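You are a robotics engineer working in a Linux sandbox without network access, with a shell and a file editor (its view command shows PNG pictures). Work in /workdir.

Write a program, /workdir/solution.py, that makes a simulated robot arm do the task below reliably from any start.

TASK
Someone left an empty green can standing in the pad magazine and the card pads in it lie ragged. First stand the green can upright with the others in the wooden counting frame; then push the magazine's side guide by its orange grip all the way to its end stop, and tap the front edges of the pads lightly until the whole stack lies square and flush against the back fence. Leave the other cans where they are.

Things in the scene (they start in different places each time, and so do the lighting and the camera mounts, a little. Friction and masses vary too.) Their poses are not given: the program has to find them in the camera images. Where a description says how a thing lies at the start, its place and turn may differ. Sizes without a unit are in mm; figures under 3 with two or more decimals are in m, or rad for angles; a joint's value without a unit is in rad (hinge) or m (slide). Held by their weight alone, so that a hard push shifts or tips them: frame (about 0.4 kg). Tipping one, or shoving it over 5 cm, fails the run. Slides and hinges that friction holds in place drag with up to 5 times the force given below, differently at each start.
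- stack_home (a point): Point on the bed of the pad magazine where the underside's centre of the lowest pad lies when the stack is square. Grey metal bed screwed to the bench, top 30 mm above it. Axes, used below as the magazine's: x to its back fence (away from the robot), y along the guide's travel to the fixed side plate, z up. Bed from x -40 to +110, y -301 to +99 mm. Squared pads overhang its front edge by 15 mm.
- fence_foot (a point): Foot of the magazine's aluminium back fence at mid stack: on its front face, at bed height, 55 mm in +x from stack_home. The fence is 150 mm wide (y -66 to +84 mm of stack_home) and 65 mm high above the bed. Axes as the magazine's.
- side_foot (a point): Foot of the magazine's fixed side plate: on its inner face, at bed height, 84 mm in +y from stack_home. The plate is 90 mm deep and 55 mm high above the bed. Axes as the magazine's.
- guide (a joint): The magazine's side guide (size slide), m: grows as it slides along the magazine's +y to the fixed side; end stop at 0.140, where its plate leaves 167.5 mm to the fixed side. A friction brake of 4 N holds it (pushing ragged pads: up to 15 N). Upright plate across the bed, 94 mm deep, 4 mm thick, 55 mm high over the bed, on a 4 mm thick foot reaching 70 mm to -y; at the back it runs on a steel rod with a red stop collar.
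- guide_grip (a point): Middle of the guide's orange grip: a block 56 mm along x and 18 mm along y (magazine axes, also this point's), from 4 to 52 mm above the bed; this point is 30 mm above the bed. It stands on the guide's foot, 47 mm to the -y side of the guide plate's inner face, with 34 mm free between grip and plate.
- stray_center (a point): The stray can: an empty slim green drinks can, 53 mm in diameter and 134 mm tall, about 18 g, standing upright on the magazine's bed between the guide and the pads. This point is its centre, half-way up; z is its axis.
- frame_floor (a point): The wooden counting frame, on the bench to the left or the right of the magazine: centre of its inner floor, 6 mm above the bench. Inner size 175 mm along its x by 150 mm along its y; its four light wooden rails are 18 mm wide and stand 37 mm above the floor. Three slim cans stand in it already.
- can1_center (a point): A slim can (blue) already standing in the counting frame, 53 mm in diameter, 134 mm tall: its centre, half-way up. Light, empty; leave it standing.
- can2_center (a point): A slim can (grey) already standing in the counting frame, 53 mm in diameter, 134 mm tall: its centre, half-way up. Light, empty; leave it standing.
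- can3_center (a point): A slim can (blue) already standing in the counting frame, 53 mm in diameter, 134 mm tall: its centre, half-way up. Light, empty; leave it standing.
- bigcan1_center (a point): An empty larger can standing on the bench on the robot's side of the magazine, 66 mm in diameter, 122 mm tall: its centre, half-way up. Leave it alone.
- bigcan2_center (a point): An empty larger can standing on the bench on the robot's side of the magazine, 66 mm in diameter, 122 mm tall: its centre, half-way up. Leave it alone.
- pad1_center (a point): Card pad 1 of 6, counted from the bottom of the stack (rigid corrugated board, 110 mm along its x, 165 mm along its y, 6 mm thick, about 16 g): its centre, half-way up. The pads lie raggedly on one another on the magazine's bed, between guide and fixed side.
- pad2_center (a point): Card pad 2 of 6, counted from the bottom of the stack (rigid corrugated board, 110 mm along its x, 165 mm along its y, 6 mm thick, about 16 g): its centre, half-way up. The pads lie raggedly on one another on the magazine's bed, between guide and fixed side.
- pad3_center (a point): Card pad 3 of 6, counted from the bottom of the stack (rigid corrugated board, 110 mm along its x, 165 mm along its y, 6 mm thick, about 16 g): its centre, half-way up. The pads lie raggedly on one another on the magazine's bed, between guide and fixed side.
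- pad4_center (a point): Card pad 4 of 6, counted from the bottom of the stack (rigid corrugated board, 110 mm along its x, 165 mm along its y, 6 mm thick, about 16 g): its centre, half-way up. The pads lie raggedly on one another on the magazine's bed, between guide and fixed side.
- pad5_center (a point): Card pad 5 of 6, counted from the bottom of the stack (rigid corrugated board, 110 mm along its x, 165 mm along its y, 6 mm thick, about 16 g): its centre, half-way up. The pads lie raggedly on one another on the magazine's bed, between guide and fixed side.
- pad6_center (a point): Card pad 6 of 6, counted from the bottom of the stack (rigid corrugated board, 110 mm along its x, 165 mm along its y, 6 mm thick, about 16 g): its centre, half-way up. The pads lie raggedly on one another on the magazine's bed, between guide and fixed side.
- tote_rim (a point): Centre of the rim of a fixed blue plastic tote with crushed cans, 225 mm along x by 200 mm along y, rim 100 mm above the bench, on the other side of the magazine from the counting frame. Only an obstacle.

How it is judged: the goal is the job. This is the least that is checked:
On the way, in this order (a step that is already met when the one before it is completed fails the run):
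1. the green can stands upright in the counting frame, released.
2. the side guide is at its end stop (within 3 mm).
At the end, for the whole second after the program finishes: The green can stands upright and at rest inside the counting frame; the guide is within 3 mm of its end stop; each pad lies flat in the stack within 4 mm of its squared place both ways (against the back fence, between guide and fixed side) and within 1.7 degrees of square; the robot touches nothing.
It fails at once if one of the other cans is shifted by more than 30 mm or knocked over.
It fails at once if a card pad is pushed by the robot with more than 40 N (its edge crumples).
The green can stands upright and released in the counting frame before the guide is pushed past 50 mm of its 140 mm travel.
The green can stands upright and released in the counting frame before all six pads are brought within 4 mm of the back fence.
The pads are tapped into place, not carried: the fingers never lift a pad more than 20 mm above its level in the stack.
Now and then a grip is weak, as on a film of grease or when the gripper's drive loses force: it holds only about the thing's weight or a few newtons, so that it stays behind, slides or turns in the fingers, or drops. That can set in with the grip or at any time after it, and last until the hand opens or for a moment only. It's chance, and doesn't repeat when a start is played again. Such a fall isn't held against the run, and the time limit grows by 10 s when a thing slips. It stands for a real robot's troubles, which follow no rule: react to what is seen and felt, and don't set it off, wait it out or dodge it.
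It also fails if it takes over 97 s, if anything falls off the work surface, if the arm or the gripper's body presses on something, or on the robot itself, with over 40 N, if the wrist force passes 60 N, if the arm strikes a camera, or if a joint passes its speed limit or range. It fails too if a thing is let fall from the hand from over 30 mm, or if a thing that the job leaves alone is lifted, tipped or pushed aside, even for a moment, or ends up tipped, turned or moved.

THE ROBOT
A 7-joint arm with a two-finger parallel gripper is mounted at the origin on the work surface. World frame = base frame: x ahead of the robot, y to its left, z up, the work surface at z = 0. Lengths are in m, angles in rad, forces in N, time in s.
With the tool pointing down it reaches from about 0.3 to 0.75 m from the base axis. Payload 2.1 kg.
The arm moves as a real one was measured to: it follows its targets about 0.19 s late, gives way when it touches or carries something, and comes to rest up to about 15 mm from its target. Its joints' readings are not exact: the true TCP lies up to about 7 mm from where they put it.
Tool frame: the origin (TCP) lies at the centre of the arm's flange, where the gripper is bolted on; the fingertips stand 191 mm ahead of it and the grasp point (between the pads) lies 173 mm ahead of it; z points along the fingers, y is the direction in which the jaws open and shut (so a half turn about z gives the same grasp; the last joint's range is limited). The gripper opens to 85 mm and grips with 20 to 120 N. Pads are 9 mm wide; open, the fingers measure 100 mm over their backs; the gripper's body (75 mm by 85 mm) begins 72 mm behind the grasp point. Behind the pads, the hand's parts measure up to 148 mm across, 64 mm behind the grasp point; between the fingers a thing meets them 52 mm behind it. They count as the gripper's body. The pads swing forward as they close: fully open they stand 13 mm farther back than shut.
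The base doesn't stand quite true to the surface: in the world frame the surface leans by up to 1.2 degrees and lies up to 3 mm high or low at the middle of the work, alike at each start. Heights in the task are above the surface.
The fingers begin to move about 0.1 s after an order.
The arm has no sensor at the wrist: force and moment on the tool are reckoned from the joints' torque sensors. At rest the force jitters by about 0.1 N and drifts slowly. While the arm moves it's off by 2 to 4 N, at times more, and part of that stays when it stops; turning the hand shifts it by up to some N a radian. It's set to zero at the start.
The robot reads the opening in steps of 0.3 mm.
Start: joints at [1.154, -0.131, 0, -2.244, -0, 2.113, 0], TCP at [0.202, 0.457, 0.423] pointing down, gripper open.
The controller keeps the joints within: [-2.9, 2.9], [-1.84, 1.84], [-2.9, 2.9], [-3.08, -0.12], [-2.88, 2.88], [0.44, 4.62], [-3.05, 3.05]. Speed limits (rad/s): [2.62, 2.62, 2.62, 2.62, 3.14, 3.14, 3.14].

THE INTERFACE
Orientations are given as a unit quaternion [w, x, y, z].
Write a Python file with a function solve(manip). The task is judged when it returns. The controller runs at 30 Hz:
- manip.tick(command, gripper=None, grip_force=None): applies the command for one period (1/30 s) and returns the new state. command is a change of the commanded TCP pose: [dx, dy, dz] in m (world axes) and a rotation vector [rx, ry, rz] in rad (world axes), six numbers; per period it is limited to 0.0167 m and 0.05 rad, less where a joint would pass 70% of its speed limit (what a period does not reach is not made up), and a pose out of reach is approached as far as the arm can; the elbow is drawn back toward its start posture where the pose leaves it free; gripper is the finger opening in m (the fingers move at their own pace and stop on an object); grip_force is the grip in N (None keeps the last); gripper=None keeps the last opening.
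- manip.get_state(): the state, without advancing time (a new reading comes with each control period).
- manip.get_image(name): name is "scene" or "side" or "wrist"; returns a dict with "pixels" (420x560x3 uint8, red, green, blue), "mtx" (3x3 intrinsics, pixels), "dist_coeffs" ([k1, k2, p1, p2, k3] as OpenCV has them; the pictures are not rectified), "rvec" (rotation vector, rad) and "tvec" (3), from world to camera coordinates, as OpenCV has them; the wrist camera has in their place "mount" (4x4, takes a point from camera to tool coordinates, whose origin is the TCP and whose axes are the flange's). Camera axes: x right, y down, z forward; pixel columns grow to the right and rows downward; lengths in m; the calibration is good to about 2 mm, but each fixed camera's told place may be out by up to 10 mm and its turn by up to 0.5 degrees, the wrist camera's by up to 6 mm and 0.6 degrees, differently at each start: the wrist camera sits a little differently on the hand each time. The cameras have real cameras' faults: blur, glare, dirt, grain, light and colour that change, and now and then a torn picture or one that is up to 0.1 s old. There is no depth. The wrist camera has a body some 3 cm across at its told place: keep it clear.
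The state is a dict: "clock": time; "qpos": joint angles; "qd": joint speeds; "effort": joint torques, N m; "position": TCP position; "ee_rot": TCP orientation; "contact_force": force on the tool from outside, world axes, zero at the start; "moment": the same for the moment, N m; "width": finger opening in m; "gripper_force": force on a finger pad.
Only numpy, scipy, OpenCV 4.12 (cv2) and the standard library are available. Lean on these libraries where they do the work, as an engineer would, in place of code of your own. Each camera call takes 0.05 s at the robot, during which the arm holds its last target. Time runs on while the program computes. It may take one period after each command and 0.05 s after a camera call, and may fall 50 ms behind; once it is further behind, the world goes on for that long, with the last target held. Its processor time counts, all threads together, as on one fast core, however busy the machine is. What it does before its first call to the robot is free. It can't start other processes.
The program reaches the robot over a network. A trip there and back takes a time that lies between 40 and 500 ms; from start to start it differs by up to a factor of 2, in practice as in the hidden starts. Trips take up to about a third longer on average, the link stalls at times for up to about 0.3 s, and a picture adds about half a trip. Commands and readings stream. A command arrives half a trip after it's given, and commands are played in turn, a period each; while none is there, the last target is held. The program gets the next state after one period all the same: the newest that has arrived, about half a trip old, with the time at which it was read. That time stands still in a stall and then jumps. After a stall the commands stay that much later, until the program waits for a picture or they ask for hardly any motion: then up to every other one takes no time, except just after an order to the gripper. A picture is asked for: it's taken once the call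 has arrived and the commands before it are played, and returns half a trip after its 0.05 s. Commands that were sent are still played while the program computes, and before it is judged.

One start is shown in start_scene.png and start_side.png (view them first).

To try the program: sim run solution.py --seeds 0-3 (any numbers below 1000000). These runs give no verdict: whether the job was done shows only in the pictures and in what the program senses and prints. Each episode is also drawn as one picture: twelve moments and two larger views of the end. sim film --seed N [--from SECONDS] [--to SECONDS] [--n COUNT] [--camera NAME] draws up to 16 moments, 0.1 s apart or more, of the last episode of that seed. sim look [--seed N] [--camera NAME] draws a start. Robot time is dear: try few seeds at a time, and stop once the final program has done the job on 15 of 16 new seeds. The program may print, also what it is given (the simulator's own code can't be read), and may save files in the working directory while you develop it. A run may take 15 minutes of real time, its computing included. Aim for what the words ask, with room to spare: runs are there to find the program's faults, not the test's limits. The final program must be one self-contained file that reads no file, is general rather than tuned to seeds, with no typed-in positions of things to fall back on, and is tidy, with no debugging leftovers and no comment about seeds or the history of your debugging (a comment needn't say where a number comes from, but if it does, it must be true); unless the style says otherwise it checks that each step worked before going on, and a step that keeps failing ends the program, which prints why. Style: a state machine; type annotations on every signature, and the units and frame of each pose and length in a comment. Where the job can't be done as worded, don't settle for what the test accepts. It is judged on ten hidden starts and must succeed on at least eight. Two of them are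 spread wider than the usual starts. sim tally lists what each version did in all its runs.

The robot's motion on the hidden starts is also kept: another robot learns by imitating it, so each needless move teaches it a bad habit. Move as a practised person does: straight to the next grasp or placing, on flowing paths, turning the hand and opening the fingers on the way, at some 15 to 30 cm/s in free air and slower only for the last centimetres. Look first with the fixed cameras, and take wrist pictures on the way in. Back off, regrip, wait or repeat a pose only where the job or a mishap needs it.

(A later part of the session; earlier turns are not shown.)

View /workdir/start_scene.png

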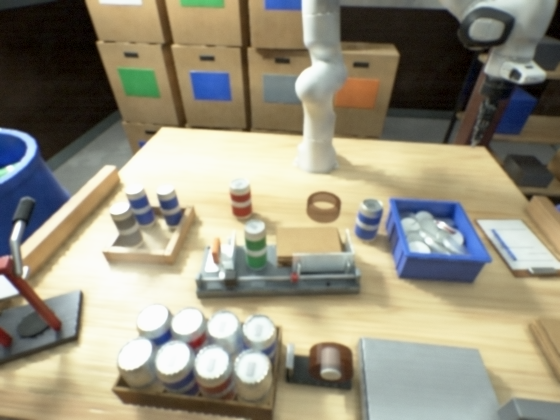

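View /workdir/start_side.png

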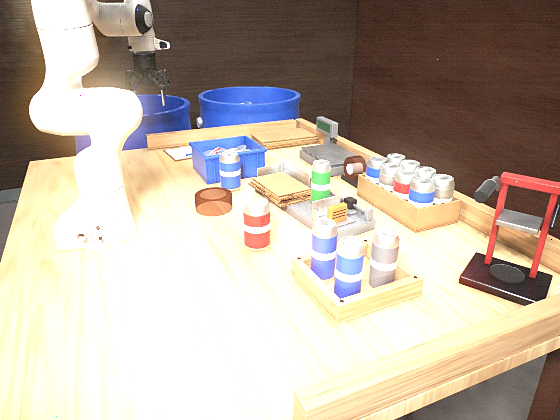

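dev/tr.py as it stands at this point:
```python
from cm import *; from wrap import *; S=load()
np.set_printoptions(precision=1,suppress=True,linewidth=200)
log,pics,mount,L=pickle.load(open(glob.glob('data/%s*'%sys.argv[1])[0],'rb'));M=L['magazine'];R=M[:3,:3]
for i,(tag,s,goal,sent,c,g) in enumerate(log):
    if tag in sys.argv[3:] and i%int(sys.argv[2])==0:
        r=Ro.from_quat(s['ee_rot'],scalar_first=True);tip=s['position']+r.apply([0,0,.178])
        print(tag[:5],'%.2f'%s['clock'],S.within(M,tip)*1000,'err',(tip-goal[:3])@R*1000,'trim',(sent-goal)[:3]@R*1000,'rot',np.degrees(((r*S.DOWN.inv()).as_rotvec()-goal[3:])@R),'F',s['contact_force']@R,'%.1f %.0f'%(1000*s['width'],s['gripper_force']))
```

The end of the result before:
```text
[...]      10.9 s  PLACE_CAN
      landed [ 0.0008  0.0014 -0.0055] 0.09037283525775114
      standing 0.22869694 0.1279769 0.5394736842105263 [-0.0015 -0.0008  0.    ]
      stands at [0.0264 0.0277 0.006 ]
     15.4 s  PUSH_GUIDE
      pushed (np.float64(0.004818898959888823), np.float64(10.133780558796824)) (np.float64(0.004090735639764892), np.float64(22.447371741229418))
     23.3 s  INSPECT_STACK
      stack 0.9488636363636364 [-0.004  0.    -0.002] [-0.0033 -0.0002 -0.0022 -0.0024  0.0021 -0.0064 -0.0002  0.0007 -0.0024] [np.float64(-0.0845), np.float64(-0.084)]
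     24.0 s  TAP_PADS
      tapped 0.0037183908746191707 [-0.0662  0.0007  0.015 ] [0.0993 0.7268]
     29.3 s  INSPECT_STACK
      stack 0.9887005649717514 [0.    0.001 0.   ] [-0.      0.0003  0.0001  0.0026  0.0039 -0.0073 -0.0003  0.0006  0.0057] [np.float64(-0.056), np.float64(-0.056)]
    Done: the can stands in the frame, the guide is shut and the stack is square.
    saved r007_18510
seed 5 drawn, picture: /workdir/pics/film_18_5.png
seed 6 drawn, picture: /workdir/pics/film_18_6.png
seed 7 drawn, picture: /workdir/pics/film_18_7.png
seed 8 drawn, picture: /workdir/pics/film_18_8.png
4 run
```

```bash
cd /workdir; python3 dev/replay.py insp r004 r006 r007 >/dev/null; python3 dev/tr.py r004 4 carry_can place_can; python3 dev/tr.py r006 5 push_guide tap_pads
```

View /workdir/pics/a.png

```text
carry 6.55 [  -3.3 -149.   118.4] err [ 0.6 -0.3 -5. ] trim [-0.2  1.4 -0.5] rot [-0.2  0.3 -0.1] F [ 3.7 -0.3  0.4] 52.3 32
carry 6.69 [  -3.3 -148.9  118.4] err [  0.6  -0.3 -15.1] trim [-0.3  1.5  5.2] rot [-0.1  0.3 -0. ] F [ 4.  -0.9  0.1] 52.3 32
carry 6.82 [  -3.1 -148.9  118.9] err [  0.8  -0.2 -36.6] trim [-0.4  1.5  7.8] rot [-0.1  0.2 -0. ] F [ 3.8 -1.2 -0.3] 52.3 32
carry 6.97 [   0.3 -148.3  127.8] err [  4.2   0.4 -54.2] trim [-0.6  1.5  8. ] rot [ 0.  -0.4 -0. ] F [ 3.3  0.3 -1.6] 52.3 32
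carry 7.09 [   2.1 -147.5  146.9] err [  6.    1.2 -61.8] trim [-1.1  1.5  8. ] rot [ 0.3 -0.5 -0. ] F [ 3.1 -2.2 -0.8] 52.3 32
carry 7.23 [   3.4 -146.5  177.3] err [  7.6   1.  -57.2] trim [-1.7  1.6  8. ] rot [ 0.6 -0.6 -0.1] F [ 3.1 -0.4 -0.2] 52.3 32
carry 7.36 [   3.2 -146.   205.6] err [ 10.7  -9.2 -47.5] trim [-3.   3.3  7.3] rot [ 0.8 -0.7 -1.2] F [ 3.3 -0.3 -0.1] 52.3 32
carry 7.49 [   1.6 -144.3  233.4] err [ 17.4 -34.4 -26.3] trim [-4.2  4.6  4.9] rot [ 1.  -0.8 -3.8] F [ 4.1 -1.3  0.6] 52.3 32
carry 7.62 [  -1.9 -135.3  254. ] err [ 24.7 -60.4  -6.2] trim [-4.7  4.7  4. ] rot [ 0.9 -1.1 -6.3] F [ 3.2 -2.8  0.5] 52.3 32
carry 7.76 [  -8.3 -112.8  262.9] err [ 29.2 -73.6   2.7] trim [-5.1  4.8  3.6] rot [ 0.5 -1.2 -7.2] F [ 3.4 -2.5  1.3] 52.3 32
carry 7.89 [-16.7 -76.7 264.2] err [ 31.8 -73.2   4. ] trim [-5.5  4.7  3.2] rot [ 0.3 -1.1 -7.2] F [ 3.  -0.8  1.1] 52.3 32
carry 8.02 [-27.6 -39.9 262.3] err [ 31.8 -72.1   2.1] trim [-5.9  4.7  3. ] rot [ 0.2 -0.9 -7.3] F [ 3.5 -0.1  0.4] 52.3 32
carry 8.10 [-35.8 -16.3 261.4] err [ 34.5 -84.2   1.2] trim [-6.3  4.6  2.9] rot [ 0.1 -0.8 -8.6] F [ 2.1  0.1 -1. ] 52.3 32
carry 8.29 [-56.9  33.3 260.8] err [ 24.4 -70.2   0.6] trim [-6.7  4.5  2.8] rot [ 0.1 -0.7 -7.1] F [ 2.9  0.3 -0.5] 52.3 32
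carry 8.43 [-68.9  56.2 260.5] err [ 23.3 -83.1   0.3] trim [-6.8  4.5  2.8] rot [-0.  -0.8 -8.4] F [ 2.1 -0.7 -0.2] 52.3 32
carry 8.56 [-77.   75.8 261.4] err [ 26.2 -99.1   1.2] trim [-6.6  4.5  2.8] rot [ 0.  -0.9 -9.7] F [ 4.4 -1.  -0.3] 52.3 32
carry 8.69 [-87.8 107.2 262.9] err [  26.3 -103.2    2.7] trim [-6.4  4.6  2.7] rot [ 0.1 -1.  -9.9] F [ 2.7 -1.8  0.2] 52.3 32
carry 8.82 [-99.5 141.5 263.7] err [ 24.  -99.7   3.5] trim [-6.1  5.   2.5] rot [ 0.2 -1.2 -9.6] F [ 1.  -0.7  1.1] 52.3 32
carry 8.96 [-112.8  181.1  263.9] err [ 15.6 -75.9   3.7] trim [-5.6  5.3  2.2] rot [ 0.5 -1.1 -7.3] F [ 2.1 -0.9  0.6] 52.3 32
carry 9.09 [-124.5  217.5  263.8] err [  4.7 -42.4   3.6] trim [-4.6  5.7  1.7] rot [ 1.2 -1.  -4.1] F [1.6 0.  0.8] 52.3 32
carry 9.22 [-133.7  247.6  262.9] err [ -4.4 -12.3   2.7] trim [-4.3  5.8  1.5] rot [ 1.7 -0.7 -1.4] F [ 1.3  0.8 -0.2] 52.3 32
carry 9.28 [-136.   256.4  262. ] err [-6.7 -3.5  1.9] trim [-4.3  5.8  1.5] rot [ 1.8 -0.5 -0.7] F [1.  0.2 1. ] 52.3 32
carry 9.50 [-135.3  268.2  259. ] err [-6.   8.3 -1.2] trim [-4.3  5.8  1.5] rot [1.8 0.1 0.3] F [ 1.8 -0.9 -0.1] 52.3 32
carry 9.63 [-132.9  267.9  258.6] err [-3.6  8.  -1.6] trim [-4.3  5.8  1.5] rot [1.7 0.2 0.1] F [ 2.3 -0.2  0.9] 52.3 32
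carry 9.75 [-132.   267.5  258.9] err [-2.7  7.6 -1.3] trim [-4.3  5.8  1.5] rot [1.7 0.2 0. ] F [ 2.3 -0.2  0.4] 52.3 32
carry 9.89 [-132.2  267.7  259.2] err [-2.9  7.8 -1. ] trim [-4.3  5.8  1.5] rot [1.7 0.2 0.1] F [1.8 0.  0.4] 52.3 32
carry 10.03 [-132.5  267.9  259.3] err [-3.2  8.  -0.9] trim [-4.3  5.8  1.5] rot [1.7 0.2 0.1] F [ 2.5 -0.3 -0. ] 52.3 32
place 10.62 [-132.6  268.   259.3] err [-3.3  8.  -0.9] trim [-4.2  5.4  1.6] rot [1.7 0.2 0.1] F [ 2.8 -0.1 -0.4] 52.3 32
place 10.76 [-132.6  268.   259.3] err [-1.7  7.  -1.7] trim [-4.2  3.9  2.1] rot [1.7 0.2 0.1] F [ 2.9 -0.2 -0.1] 52.3 32
place 10.89 [-132.5  267.4  259.3] err [ 4.6  2.6 -3.2] trim [-5.1  2.1  2.6] rot [1.6 0.2 0.2] F [ 2.7 -0.5  0.2] 52.3 32
place 11.00 [-133.5  267.3  259.6] err [10.1 -1.6  3.3] trim [-5.5  0.8  0.7] rot [1.4 0.3 0.4] F [ 2.7 -0.5 -0.6] 52.3 32
place 11.14 [-138.5  270.2  260. ] err [ 6.9  0.2 20.4] trim [-3.9 -1.2 -1.2] rot [1.2 0.4 0.4] F [ 2.6 -0.4 -0.5] 52.3 32
place 11.29 [-146.6  273.8  257. ] err [-1.1  3.7 37.3] trim [-3.1 -2.4 -1.6] rot [0.7 0.5 0.4] F [1.9 0.7 0.1] 52.3 32
place 11.42 [-150.8  271.5  246. ] err [-5.3  1.4 46.3] trim [-2.3 -3.  -1.8] rot [0.  1.1 0.4] F [1.7 1.4 0.7] 52.3 32
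place 11.56 [-149.4  269.2  226. ] err [-4.  -0.9 46.3] trim [-1.6 -3.2 -1.9] rot [-0.2  1.2  0.2] F [2.3 0.1 0.1] 52.3 32
place 11.69 [-147.4  267.5  203.8] err [-2.  -2.6 44.1] trim [-1.2 -3.  -1.8] rot [-0.3  1.2  0.1] F [1.8 0.4 0.4] 52.3 32
place 11.80 [-146.6  266.9  186.1] err [-1.1 -3.2 44.5] trim [-1.  -2.7 -1.9] rot [-0.4  1.2  0. ] F [ 0.9 -0.4 -0.2] 52.3 32
place 11.95 [-146.3  266.9  163.4] err [-0.8 -3.1 32.2] trim [-0.8 -2.3 -2. ] rot [-0.4  1.1 -0. ] F [ 1.7  0.2 -0.6] 52.3 32
place 12.08 [-146.5  267.1  145. ] err [-1.  -3.  16.2] trim [-0.7 -1.8 -1.8] rot [-0.4  1.  -0. ] F [ 2.2  0.2 -1.2] 52.3 32
place 12.22 [-146.8  267.1  131. ] err [-1.4 -3.   3.5] trim [-0.5 -1.3 -1.8] rot [-0.4  1.  -0. ] F [ 2.7  0.9 -0.4] 52.3 32
place 12.33 [-146.7  267.6  126.7] err [-1.3 -2.5  4.3] trim [-0.3 -0.8 -1.8] rot [-0.5  1.  -0. ] F [ 0.5 -0.9 -0.5] 52.3 32
place 12.48 [-146.   268.8  126.3] err [-0.6 -1.3  9.3] trim [-0.1 -0.5 -1.8] rot [-0.4  0.7 -0. ] F [ 1.6 -0.  -0.4] 52.3 32
place 12.62 [-145.5  269.6  124.8] err [-0.  -0.5 13.1] trim [-0.  -0.3 -1.8] rot [-0.2  0.4 -0. ] F [ 1.2 -1.3  1.3] 52.3 32
place 12.75 [-145.5  269.7  120.2] err [-0.  -0.4  8. ] trim [-0.  -0.3 -1.6] rot [-0.1  0.2 -0. ] F [ 0.6 -0.1  0.3] 52.3 32
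place 12.88 [-145.7  269.4  114.5] err [-0.2 -0.6 -0.7] trim [-0.  -0.3 -0. ] rot [-0.1  0.2 -0. ] F [ 1.7 -0.1  0.2] 59.5 0
place 13.02 [-145.8  269.2  112. ] err [ -0.5  -1.1 -11.5] trim [ 0.  -0.2  4.1] rot [-0.2  0.2 -0. ] F [ 2.1 -0.4  0.1] 79.2 0
place 13.15 [-145.6  269.3  112.3] err [ -1.1  -1.7 -25.7] trim [ 0.2 -0.1  6.2] rot [-0.2  0.2 -0. ] F [ 1.7 -0.8 -0.5] 85.1 0
place 13.28 [-143.7  271.6  117.1] err [ -0.3  -0.5 -39.1] trim [ 0.2 -0.1  6.2] rot [ 0.1 -0.3 -0. ] F [ 2.4 -1.9 -1.1] 85.1 0
place 13.42 [-140.8  274.5  131.1] err [  1.7   1.6 -38.6] trim [-0.2 -0.4  6.3] rot [ 0.3 -0.9 -0. ] F [ 1.2 -1.1 -1.5] 85.1 0
place 13.55 [-138.8  275.8  150.1] err [  3.4   2.6 -24.2] trim [-0.8 -1.   6.5] rot [ 0.2 -1.1 -0.1] F [ 1.7 -0.3 -0.1] 85.1 0
push_ 15.88 [-59.6 335.9 188.2] err [1.2 4.9 7. ] trim [-5.7 -1.2  7.6] rot [-0.  -0.9 -0.5] F [ 1.   0.5 -0.3] 85.1 0
push_ 16.03 [-59.5 335.1 188.1] err [-1.5 29.9  6.8] trim [-5.8 -3.5  3.2] rot [-0.1 -0.8  1.3] F [ 0.5  0.2 -0.4] 65.3 0
push_ 16.21 [-56.3 324.1 184.7] err [-3.  63.4  3.4] trim [-6.  -3.6  2.2] rot [-0.4 -0.4  3.5] F [-0.2  0.2  0.1] 39.2 0
push_ 16.36 [-52.2 295.7 179. ] err [-3.9 81.4 -2.3] trim [-6.3 -3.6  2.1] rot [-0.8  0.7  5. ] F [0.  0.8 0.2] 16.7 0
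push_ 16.54 [-44.1 242.5 177.8] err [-0.8 74.6 -3.5] trim [-6.7 -3.6  2.3] rot [-1.1  1.4  4.9] F [ 0.2  0.2 -0.4] 0.0 0
push_ 16.71 [-38.5 191.6 179.7] err [-0.1 70.  -1.6] trim [-7.3 -3.7  2.5] rot [-1.   1.5  4.8] F [ 2.4 -2.2  1. ] 0.0 0
push_ 16.87 [-35.8 145.8 181. ] err [-2.4 70.7 -0.4] trim [-7.8 -3.6  2.6] rot [-0.9  1.5  5. ] F [ 0.3 -0.6  0.2] 0.0 0
push_ 17.03 [-33.6  98.9 181.5] err [-5.2 70.2  0.1] trim [-8.  -3.8  2.6] rot [-0.8  1.4  5.1] F [ 1.4 -1.9  0.5] 0.0 0
push_ 17.19 [-31.1  54.3 181.7] err [-7.7 72.   0.2] trim [-8.2 -3.9  2.6] rot [-0.7  1.4  5.3] F [ 1.  -1.7 -0.6] 0.0 0
push_ 17.37 [-29.5  17.4 182. ] err [-11.1  81.4   0.6] trim [-8.1 -3.8  2.6] rot [-0.5  1.3  6.2] F [ 1.4 -1.8  0.6] 0.0 0
push_ 17.54 [-27.9  -8.6 182.2] err [-14.5 101.9   0.7] trim [-7.9 -3.8  2.5] rot [-0.4  1.2  7.3] F [ 0.1 -0.4 -0.4] 0.0 0
push_ 17.70 [-25.9 -50.6 182.8] err [-17.4 106.3   1.3] trim [-7.6 -3.8  2.4] rot [-0.3  1.1  7.6] F [ 1.1 -0.2 -0.6] 0.0 0
push_ 17.88 [ -26.8 -102.9  184.2] err [-23.3 100.4   2.7] trim [-7.1 -3.8  2.3] rot [-0.1  0.8  7.3] F [ 1.3 -2.4  0.7] 0.0 0
push_ 18.04 [ -24.5 -148.8  186.6] err [-25.9 100.8   5.1] trim [-6.5 -3.8  2. ] rot [0.1 0.1 7.3] F [ 0.7 -2.6 -0.1] 0.0 0
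push_ 18.20 [ -18.9 -191.1  187.3] err [-24.4  96.4  10.4] trim [-5.9 -3.8  0.8] rot [-0.  -0.5  6.8] F [ 1.6 -1.7  1.1] 0.0 0
push_ 18.38 [ -11.7 -239.   186.5] err [-18.6  61.8  27.3] trim [-5.1 -2.  -2.5] rot [-0.3 -1.2  4.3] F [ 2.  -2.6  0. ] 0.0 0
push_ 18.54 [  -7.  -281.2  183.4] err [-14.   20.1  48.9] trim [-4.  -0.2 -3.9] rot [-0.4 -1.3  1.3] F [ 1.3 -4.2  1.5] 0.0 0
push_ 18.69 [  -5.6 -304.   171.2] err [-12.6  -2.7  61.7] trim [-3.   0.8 -5. ] rot [-0.4 -0.9 -0.2] F [ 2.  -3.8  1.5] 0.0 0
push_ 18.86 [  -5.6 -304.5  146.1] err [-12.6  -3.1  58.8] trim [-1.9  1.9 -5.6] rot [ 0.1  0.4 -0.4] F [ 0.6 -3.7 -0. ] 0.0 0
push_ 19.04 [  -1.1 -299.3  116. ] err [-8.1  2.1 38.6] trim [-0.5  2.2 -5.6] rot [0.3 0.9 0.1] F [ 1.  -1.8  0.1] 0.0 0
push_ 19.21 [   1.2 -298.1   90.8] err [-5.8  2.8 14.2] trim [ 0.7  2.  -5.8] rot [0.3 1.1 0.3] F [ 1.8 -2.1  0.2] 0.0 0
push_ 19.35 [   1.8 -298.2   75.4] err [-5.3 -5.2 -1.2] trim [ 0.7  4.8 -4.4] rot [0.3 1.1 0.3] F [ 1.  -2.9 -0. ] 0.0 0
push_ 19.54 [   2.8 -297.6   69.2] err [ -4.4 -20.6  -7.4] trim [ 0.7  5.7 -2.3] rot [0.6 0.9 0.3] F [ 1.1 -3.5  0.5] 0.0 0
push_ 19.71 [   5.7 -292.6   69. ] err [ -1.7 -32.4  -7.7] trim [ 0.7  5.8 -1.9] rot [0.9 0.7 0.5] F [ 0.6 -4.5  1.3] 0.0 0
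push_ 19.88 [  11.4 -278.5   69.3] err [  3.9 -34.9  -7.3] trim [ 0.7  5.8 -1.8] rot [1.5 0.5 0.6] F [ 1.4 -2.7 -0.1] 0.0 0
push_ 20.03 [  15.2 -262.2   70.1] err [  7.5 -35.3  -6.5] trim [ 0.7  5.8 -1.8] rot [1.8 0.3 0.5] F [-0.1 -7.  -0.9] -0.0 4
push_ 20.15 [  15.2 -261.6   70.4] err [  7.3 -51.3  -6.3] trim [ 0.7  5.8 -1.8] rot [0.9 0.  0.4] F [ 1.7 -9.3 -0.7] -0.0 4
push_ 20.37 [  15.3 -259.2   70.6] err [  7.2 -65.6  -6.1] trim [ 0.7  5.8 -1.8] rot [-0.2 -0.4  0.1] F [  0.8 -15.6  -1.1] -0.0 5
push_ 20.53 [  15.2 -247.2   70.6] err [  7.  -70.2  -6. ] trim [ 0.7  5.8 -1.8] rot [-0.3 -0.3  0. ] F [  0.1 -16.3  -0.2] -0.0 5
push_ 20.70 [  15.  -230.6   70.6] err [  6.7 -70.2  -6. ] trim [ 0.7  5.8 -1.8] rot [-0.2 -0.2  0. ] F [  0.7 -14.3  -1.2] -0.0 6
push_ 20.87 [  14.8 -212.9   70.6] err [  6.3 -69.3  -6. ] trim [ 0.7  5.8 -1.8] rot [-0.2 -0.   0.1] F [  0.4 -16.8   0.1] -0.0 6
push_ 21.03 [  14.7 -195.8   70.7] err [  6.  -68.8  -6. ] trim [ 0.7  5.8 -1.8] rot [-0.1  0.1  0.1] F [  0.7 -16.   -1.3] -0.0 6
push_ 21.21 [  14.5 -178.1   70.7] err [  5.7 -67.3  -5.9] trim [ 0.7  5.8 -1.8] rot [-0.1  0.2  0.1] F [ -0.7 -15.9  -1.1] -0.0 6
push_ 21.37 [  14.3 -162.6   70.7] err [  5.4 -61.6  -5.9] trim [ 0.7  5.8 -1.8] rot [-0.1  0.3  0.1] F [  0.8 -15.3   0.4] -0.0 6
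push_ 21.54 [  14.2 -150.1   70.8] err [  5.2 -57.5  -5.8] trim [ 0.7  5.8 -1.8] rot [-0.6  0.3  0.1] F [ -0.7 -21.   -0.1] -0.0 8
push_ 21.71 [  14.2 -150.    70.9] err [  5.1 -65.6  -5.7] trim [ 0.7  5.8 -1.8] rot [-1.1  0.1 -0.2] F [  0.5 -23.9  -0.2] -0.0 10
push_ 21.87 [  14.2 -149.8   71. ] err [  5.1 -73.8  -5.6] trim [ 0.7  5.8 -1.8] rot [-1.5  0.1 -0.3] F [  0.2 -26.9  -0.3] -0.0 11
push_ 22.03 [  14.3 -149.6   71.1] err [  5.  -81.9  -5.5] trim [ 0.7  5.8 -1.8] rot [-1.9  0.1 -0.4] F [ -0.3 -29.8  -0.7] -0.0 12
push_ 22.21 [  14.3 -149.4   71.2] err [  5.  -82.   -5.3] trim [ 0.8  5.1 -1.8] rot [-2.4  0.1 -0.5] F [ -1.2 -32.9  -0.1] -0.0 14
push_ 22.38 [  14.3 -149.2   71.3] err [  4.3 -67.1  -4.4] trim [ 1.1 -2.2 -2.2] rot [-2.8  0.1 -0.6] F [ -2.  -36.7  -0.3] -0.0 15
push_ 22.54 [  14.3 -149.4   71.3] err [  2.8 -36.9  -2.8] trim [ 0.9 -2.2 -2. ] rot [-3.   0.1 -0.7] F [ -2.1 -34.4  -0.5] -0.0 14
push_ 22.71 [  14.1 -150.4   71.4] err [ 1.1 -5.9 -2.2] trim [ 0.9 -2.2 -1.8] rot [-3.   0.1 -0.7] F [ -0.6 -22.8  -1.1] -0.0 9
push_ 22.88 [  13.9 -151.4   71.3] err [ -0.1  11.4 -14.9] trim [ 0.9 -1.2  0.9] rot [-2.5  0.1 -0.8] F [  1.7 -11.   -0.6] -0.0 4
push_ 23.04 [  13.9 -152.6   71.3] err [ -0.2   9.7 -43.2] trim [0.7 2.1 2.4] rot [-1.  -0.1 -0.5] F [ 0.9 -2.5  0.4] -0.0 0
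push_ 23.20 [  16.4 -162.5   75.5] err [  3.4 -16.1 -58.6] trim [0.3 5.5 2.1] rot [-0.5 -0.5 -0.4] F [ 1.5 -3.5  0.4] 0.0 0
push_ 23.38 [  19.7 -168.7   96.3] err [  9.  -52.8 -42.2] trim [-0.3  7.6  0.9] rot [-0.4 -0.5 -0.5] F [ 1.2 -3.8 -0.7] 0.0 0
push_ 23.54 [  22.3 -155.2  124.4] err [ 14.2 -72.4 -15.3] trim [-1.2  8.5  1.3] rot [ 0.1 -0.9  0.4] F [ 1.1 -3.6  0.6] 0.0 0
push_ 23.71 [  24.3 -124.8  139. ] err [ 18.5 -72.6  -1.9] trim [-2.1  8.8  1.2] rot [ 0.6 -1.2  0.9] F [ 0.9 -3.2  0.9] 8.3 0
push_ 23.88 [ 21.1 -85.4 138.6] err [ 16.5 -48.5  -3. ] trim [-3.3  8.9  0.9] rot [ 1.  -0.8  1.1] F [ 1.1 -3.2 -1.6] 33.4 0
push_ 24.04 [ 16.4 -49.6 137. ] err [ 11.8 -14.3  -4.7] trim [-4.9  8.7  1.4] rot [ 1.4 -0.3  1.1] F [ 1.7 -3.   0.5] 58.4 0
tap_p 24.99 [ 10.  -24.1 138.7] err [ 5.5 11.2 -2.9] trim [-5.2  8.3  1.5] rot [ 1.4 -0.1  0.4] F [ 1.8 -4.  -0. ] 85.1 0
tap_p 25.15 [ 10.  -24.1 138.7] err [10.   9.8 -1.5] trim [-8.1  5.9  1.5] rot [ 1.4 -0.1  0.4] F [ 1.7 -3.9  0.1] 85.1 0
tap_p 25.32 [  7.9 -24.7 138.1] err [28.3  3.   4.5] trim [-10.6   2.4   1.4] rot [1.4 0.1 0.2] F [ 1.7 -2.7  1.1] 85.1 0
tap_p 25.49 [ -4.7 -25.  134.4] err [45.7 -6.4 10.3] trim [-11.2   1.    1.8] rot [ 1.3  0.9 -0.1] F [ 2.  -3.6  0.2] 85.1 0
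tap_p 25.66 [-28.  -21.3 126.3] err [ 52.6 -12.   12. ] trim [-11.4   0.3   2.2] rot [ 1.1  1.5 -0.3] F [ 2.1 -3.3 -0.5] 85.1 0
tap_p 25.82 [-56.5 -13.3 116.4] err [ 47.  -11.   15.7] trim [-11.   -0.2   1.7] rot [ 0.9  1.6 -0.3] F [ 2.4 -2.4  0.6] 85.1 0
tap_p 25.98 [-87.1  -4.1 106. ] err [23.  -3.9 27. ] trim [-9.4 -1.2  0.7] rot [ 0.6  1.5 -0.2] F [ 0.7 -2.9  0.4] 85.1 0
tap_p 26.16 [-109.2    0.5   91.5] err [ 1.1  0.7 37.4] trim [-8.7 -1.8  0.7] rot [ 0.4  1.  -0.1] F [ 0.5 -2.2  0.5] 85.1 0
tap_p 26.32 [-118.    -0.1   78.6] err [-7.7  0.1 48.4] trim [-7.7 -2.1  0.5] rot [ 0.2  0.6 -0.1] F [ 0.3 -3.4  0.8] 85.1 0
tap_p 26.48 [-118.6   -0.4   63.1] err [-8.4 -0.2 46.9] trim [-6.4 -2.2  0.3] rot [ 0.2 -0.  -0.1] F [ 0.5 -3.9  0.4] 85.1 0
tap_p 26.64 [-118.6   -0.8   41.2] err [-8.4 -0.6 27.2] trim [-4.8 -2.1  0.1] rot [ 0.1 -0.2 -0.1] F [ 1.8 -2.2  0.1] 85.1 0
tap_p 26.82 [-120.8   -1.9   19.9] err [-14.6  -1.7   5.9] trim [-2.6 -1.9  0.6] rot [ 0.1  0.1 -0.1] F [ 0.3 -2.6 -0.4] 85.1 0
tap_p 26.98 [-120.8   -2.1   12.9] err [-22.8  -1.8  -1. ] trim [-0.8 -1.5  2.4] rot [ 0.1  0.4 -0.1] F [ 1.  -3.1 -0.3] 85.1 0
tap_p 27.15 [-113.1   -1.3   15.4] err [-23.5  -1.1   1.4] trim [-0.5 -1.2  3.6] rot [ 0.1 -0.2 -0.1] F [ 1.9 -2.8  0.1] 85.1 0
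tap_p 27.32 [-100.5   -0.5   19.2] err [-19.2  -0.2   5.2] trim [-0.4 -1.   3.5] rot [ 0.2 -1.1 -0.1] F [ 0.7 -2.8  1.4] 85.1 0
tap_p 27.49 [-90.8  -0.   20.2] err [-17.9   0.2   6.2] trim [-0.4 -1.   2.5] rot [ 0.3 -1.6 -0.2] F [ 1.8 -2.6 -0.3] 85.1 0
tap_p 27.65 [-83.6   0.2  19.8] err [-19.    0.5   5.9] trim [-0.4 -1.1  1.3] rot [ 0.2 -1.4 -0.2] F [ 1.  -3.2  0.6] 85.1 0
tap_p 27.82 [-75.4   0.3  19.1] err [-16.7   0.6   5.2] trim [-0.4 -1.2  0.2] rot [ 0.2 -1.1 -0.3] F [-0.8 -2.7  0.4] 85.1 0
tap_p 27.99 [-67.6   0.4  18.1] err [-13.9   0.7   4.1] trim [-0.4 -1.3 -0.8] rot [ 0.1 -0.8 -0.3] F [ 0.3 -3.   1.1] 85.1 1
tap_p 28.14 [-66.3   0.3  16.3] err [-14.3   0.6   2.2] trim [-0.6 -1.4 -1.1] rot [-0.   0.1 -0.4] F [-4.2 -4.   3.7] 85.1 3
tap_p 28.32 [-66.8   0.3  15.2] err [-8.3  0.4  0.2] trim [-3.9 -1.3 -0.6] rot [-0.2  0.9 -0.3] F [-6.7 -2.3  5.6] 85.1 4
tap_p 28.48 [-67.1   0.2  15.1] err [ 7.5  0.1 -3.7] trim [-8.2 -1.3  0.1] rot [-0.2  1.2 -0.3] F [-5.4 -2.6  3.5] 85.1 4
tap_p 28.65 [-67.8   0.3  14.7] err [ 17.8  -0.1 -20. ] trim [-6.6 -1.3  2.2] rot [-0.2  1.2 -0.3] F [ 1.9 -2.7 -0.2] 85.1 0
tap_p 28.80 [-73.8   0.5  13.2] err [ 12.8   0.1 -51.9] trim [-4.4 -1.4  2.9] rot [-0.3  1.6 -0.2] F [ 2.2 -3.6 -0.4] 85.1 0
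tap_p 28.98 [-80.5   1.1  22.3] err [ -0.8   2.2 -71.7] trim [-2.7 -1.7  3.4] rot [-0.3  1.2 -0. ] F [ 0.9 -2.7 -2.1] 85.1 0
tap_p 29.16 [-78.7   0.8  53.3] err [-21.5   6.9 -59. ] trim [-1.2 -2.3  2.5] rot [-0.4  0.5 -0. ] F [ 0.2 -2.  -1.1] 85.1 0
tap_p 29.32 [-73.9  -1.2  88. ] err [-46.3  11.6 -37.4] trim [-1.7 -2.4  2. ] rot [-0.5 -0.1 -0.2] F [ 0.9 -2.5  0.8] 85.1 0
tap_p 29.48 [-58.4  -5.4 113.4] err [-55.2  12.9 -22.7] trim [-1.8 -2.5  1.9] rot [-0.6 -0.7 -0.5] F [ 0.9 -2.8 -0.1] 85.1 0
tap_p 29.66 [-34.2 -12.6 132.4] err [-39.6   7.7  -7.4] trim [-1.2 -2.6  1. ] rot [-0.7 -1.1 -0.6] F [ 0.3 -2.9  1.1] 85.1 0
```

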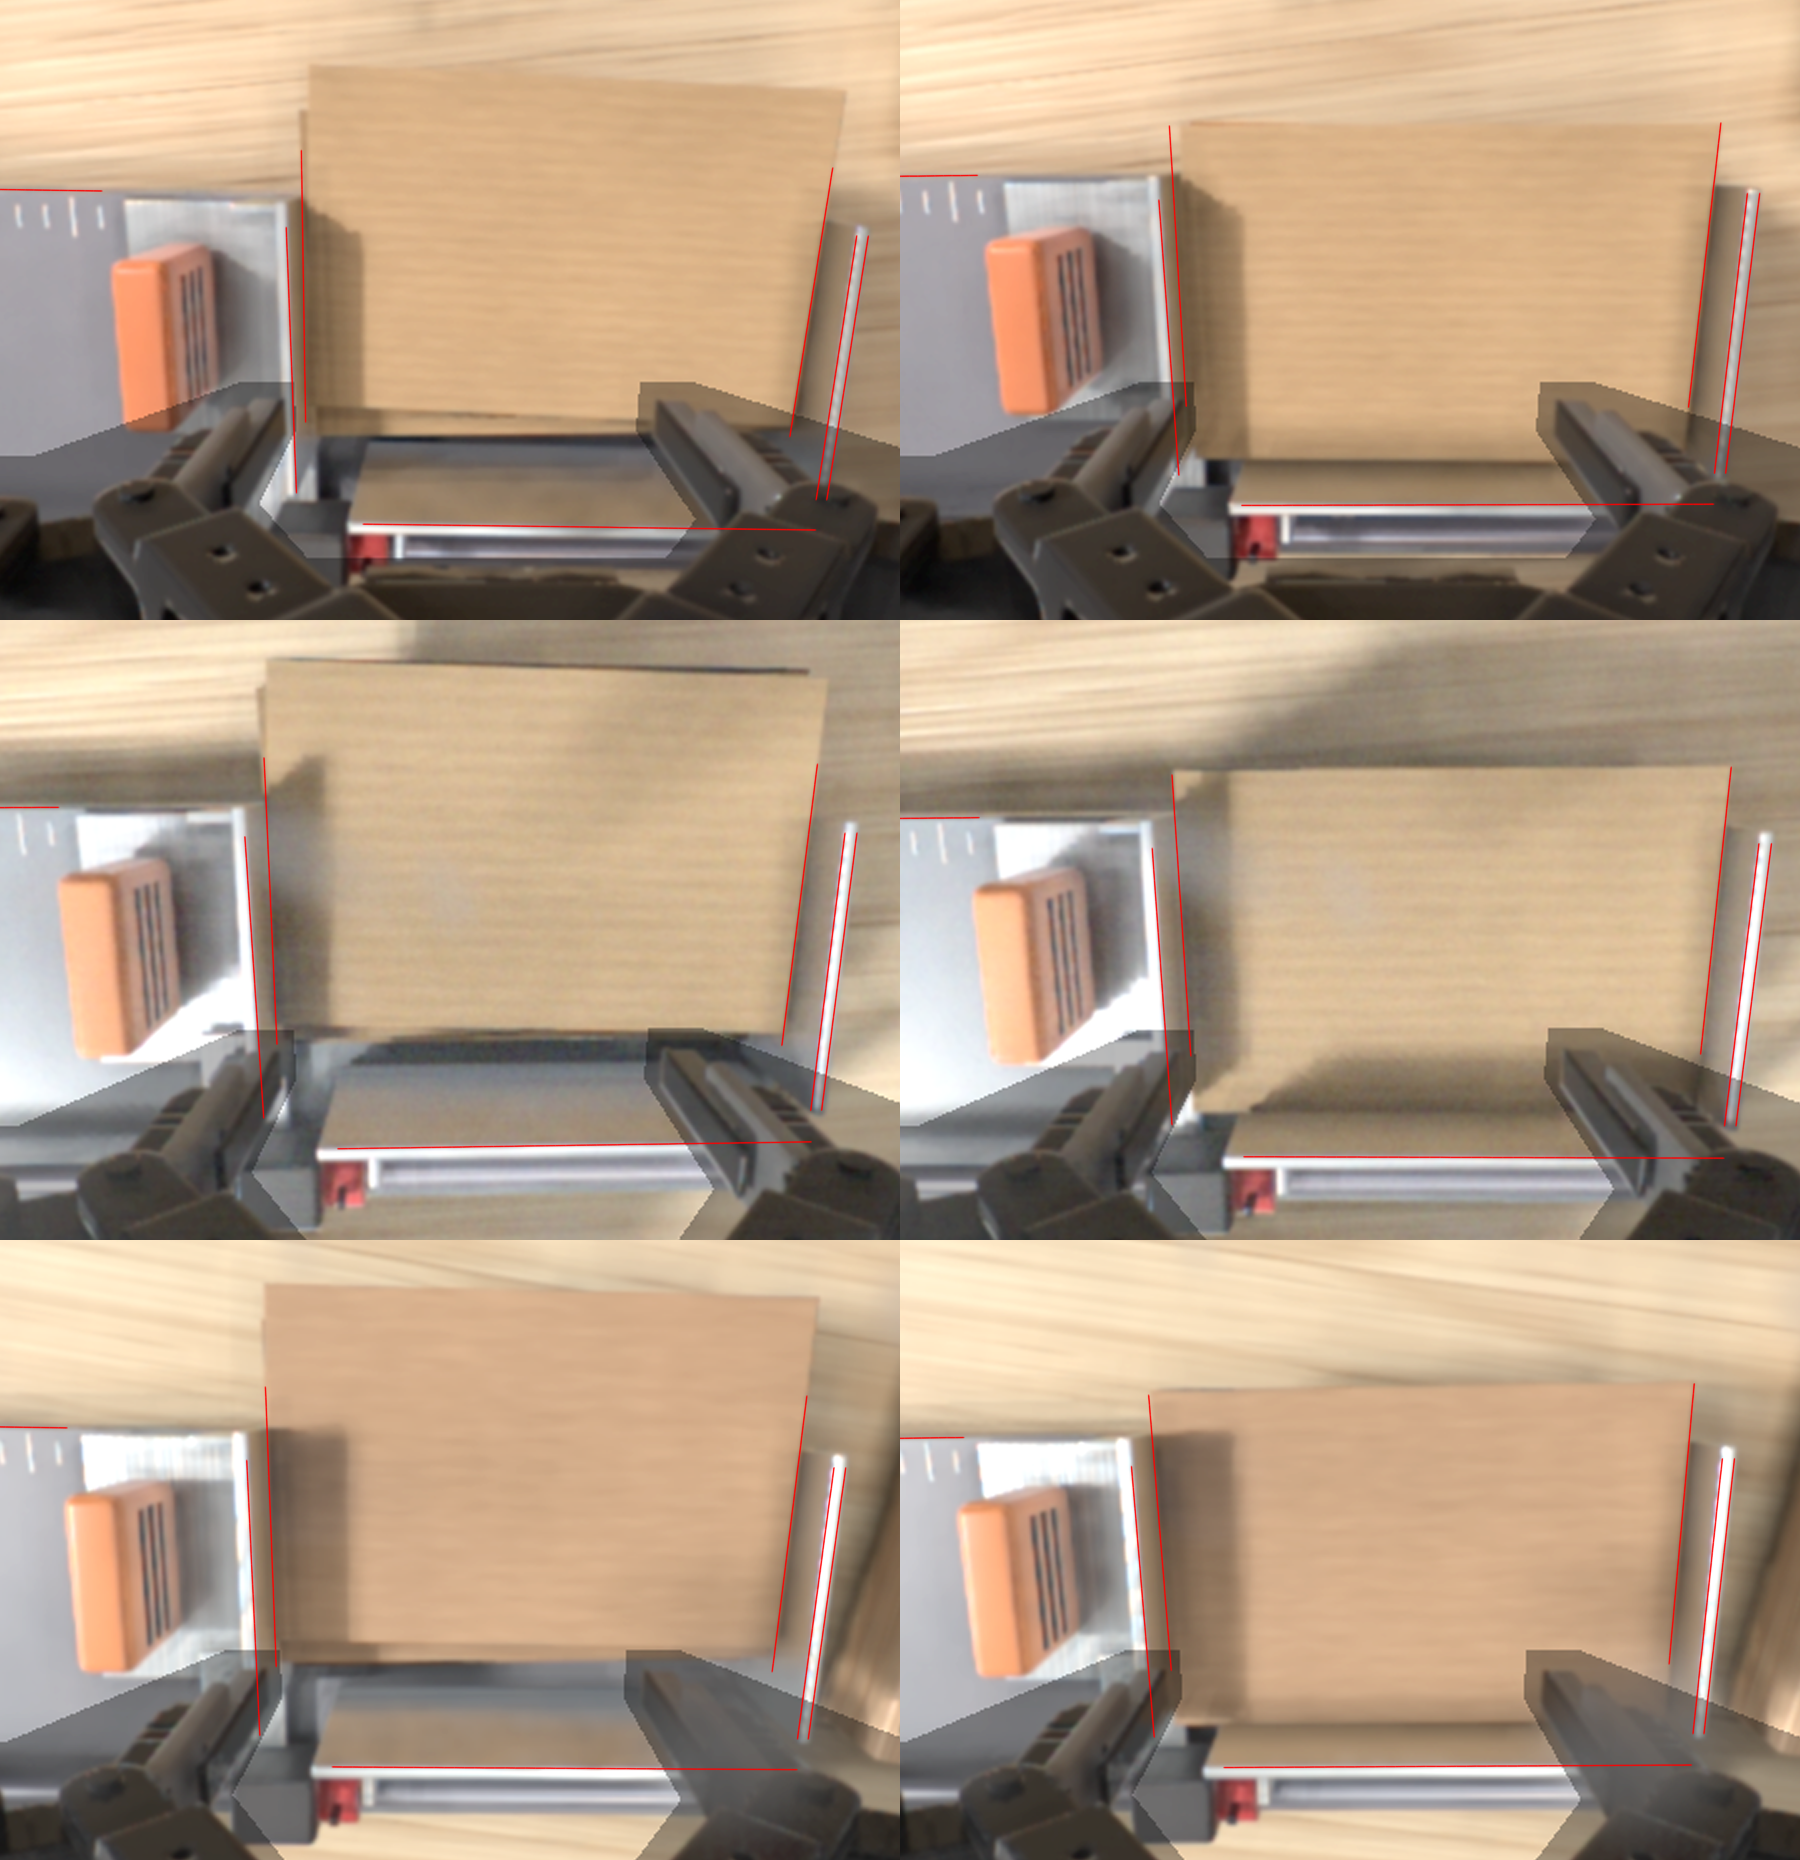

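```bash
cd /workdir; python3 dev/replay.py carry r004 r005 r006 r007 >/dev/null; sim film --seed 5 --from 11.9 --to 13.4 --n 8 --camera scene
```

View /workdir/pics/a.png

```text
picture: /workdir/pics/part_0_5.png
```

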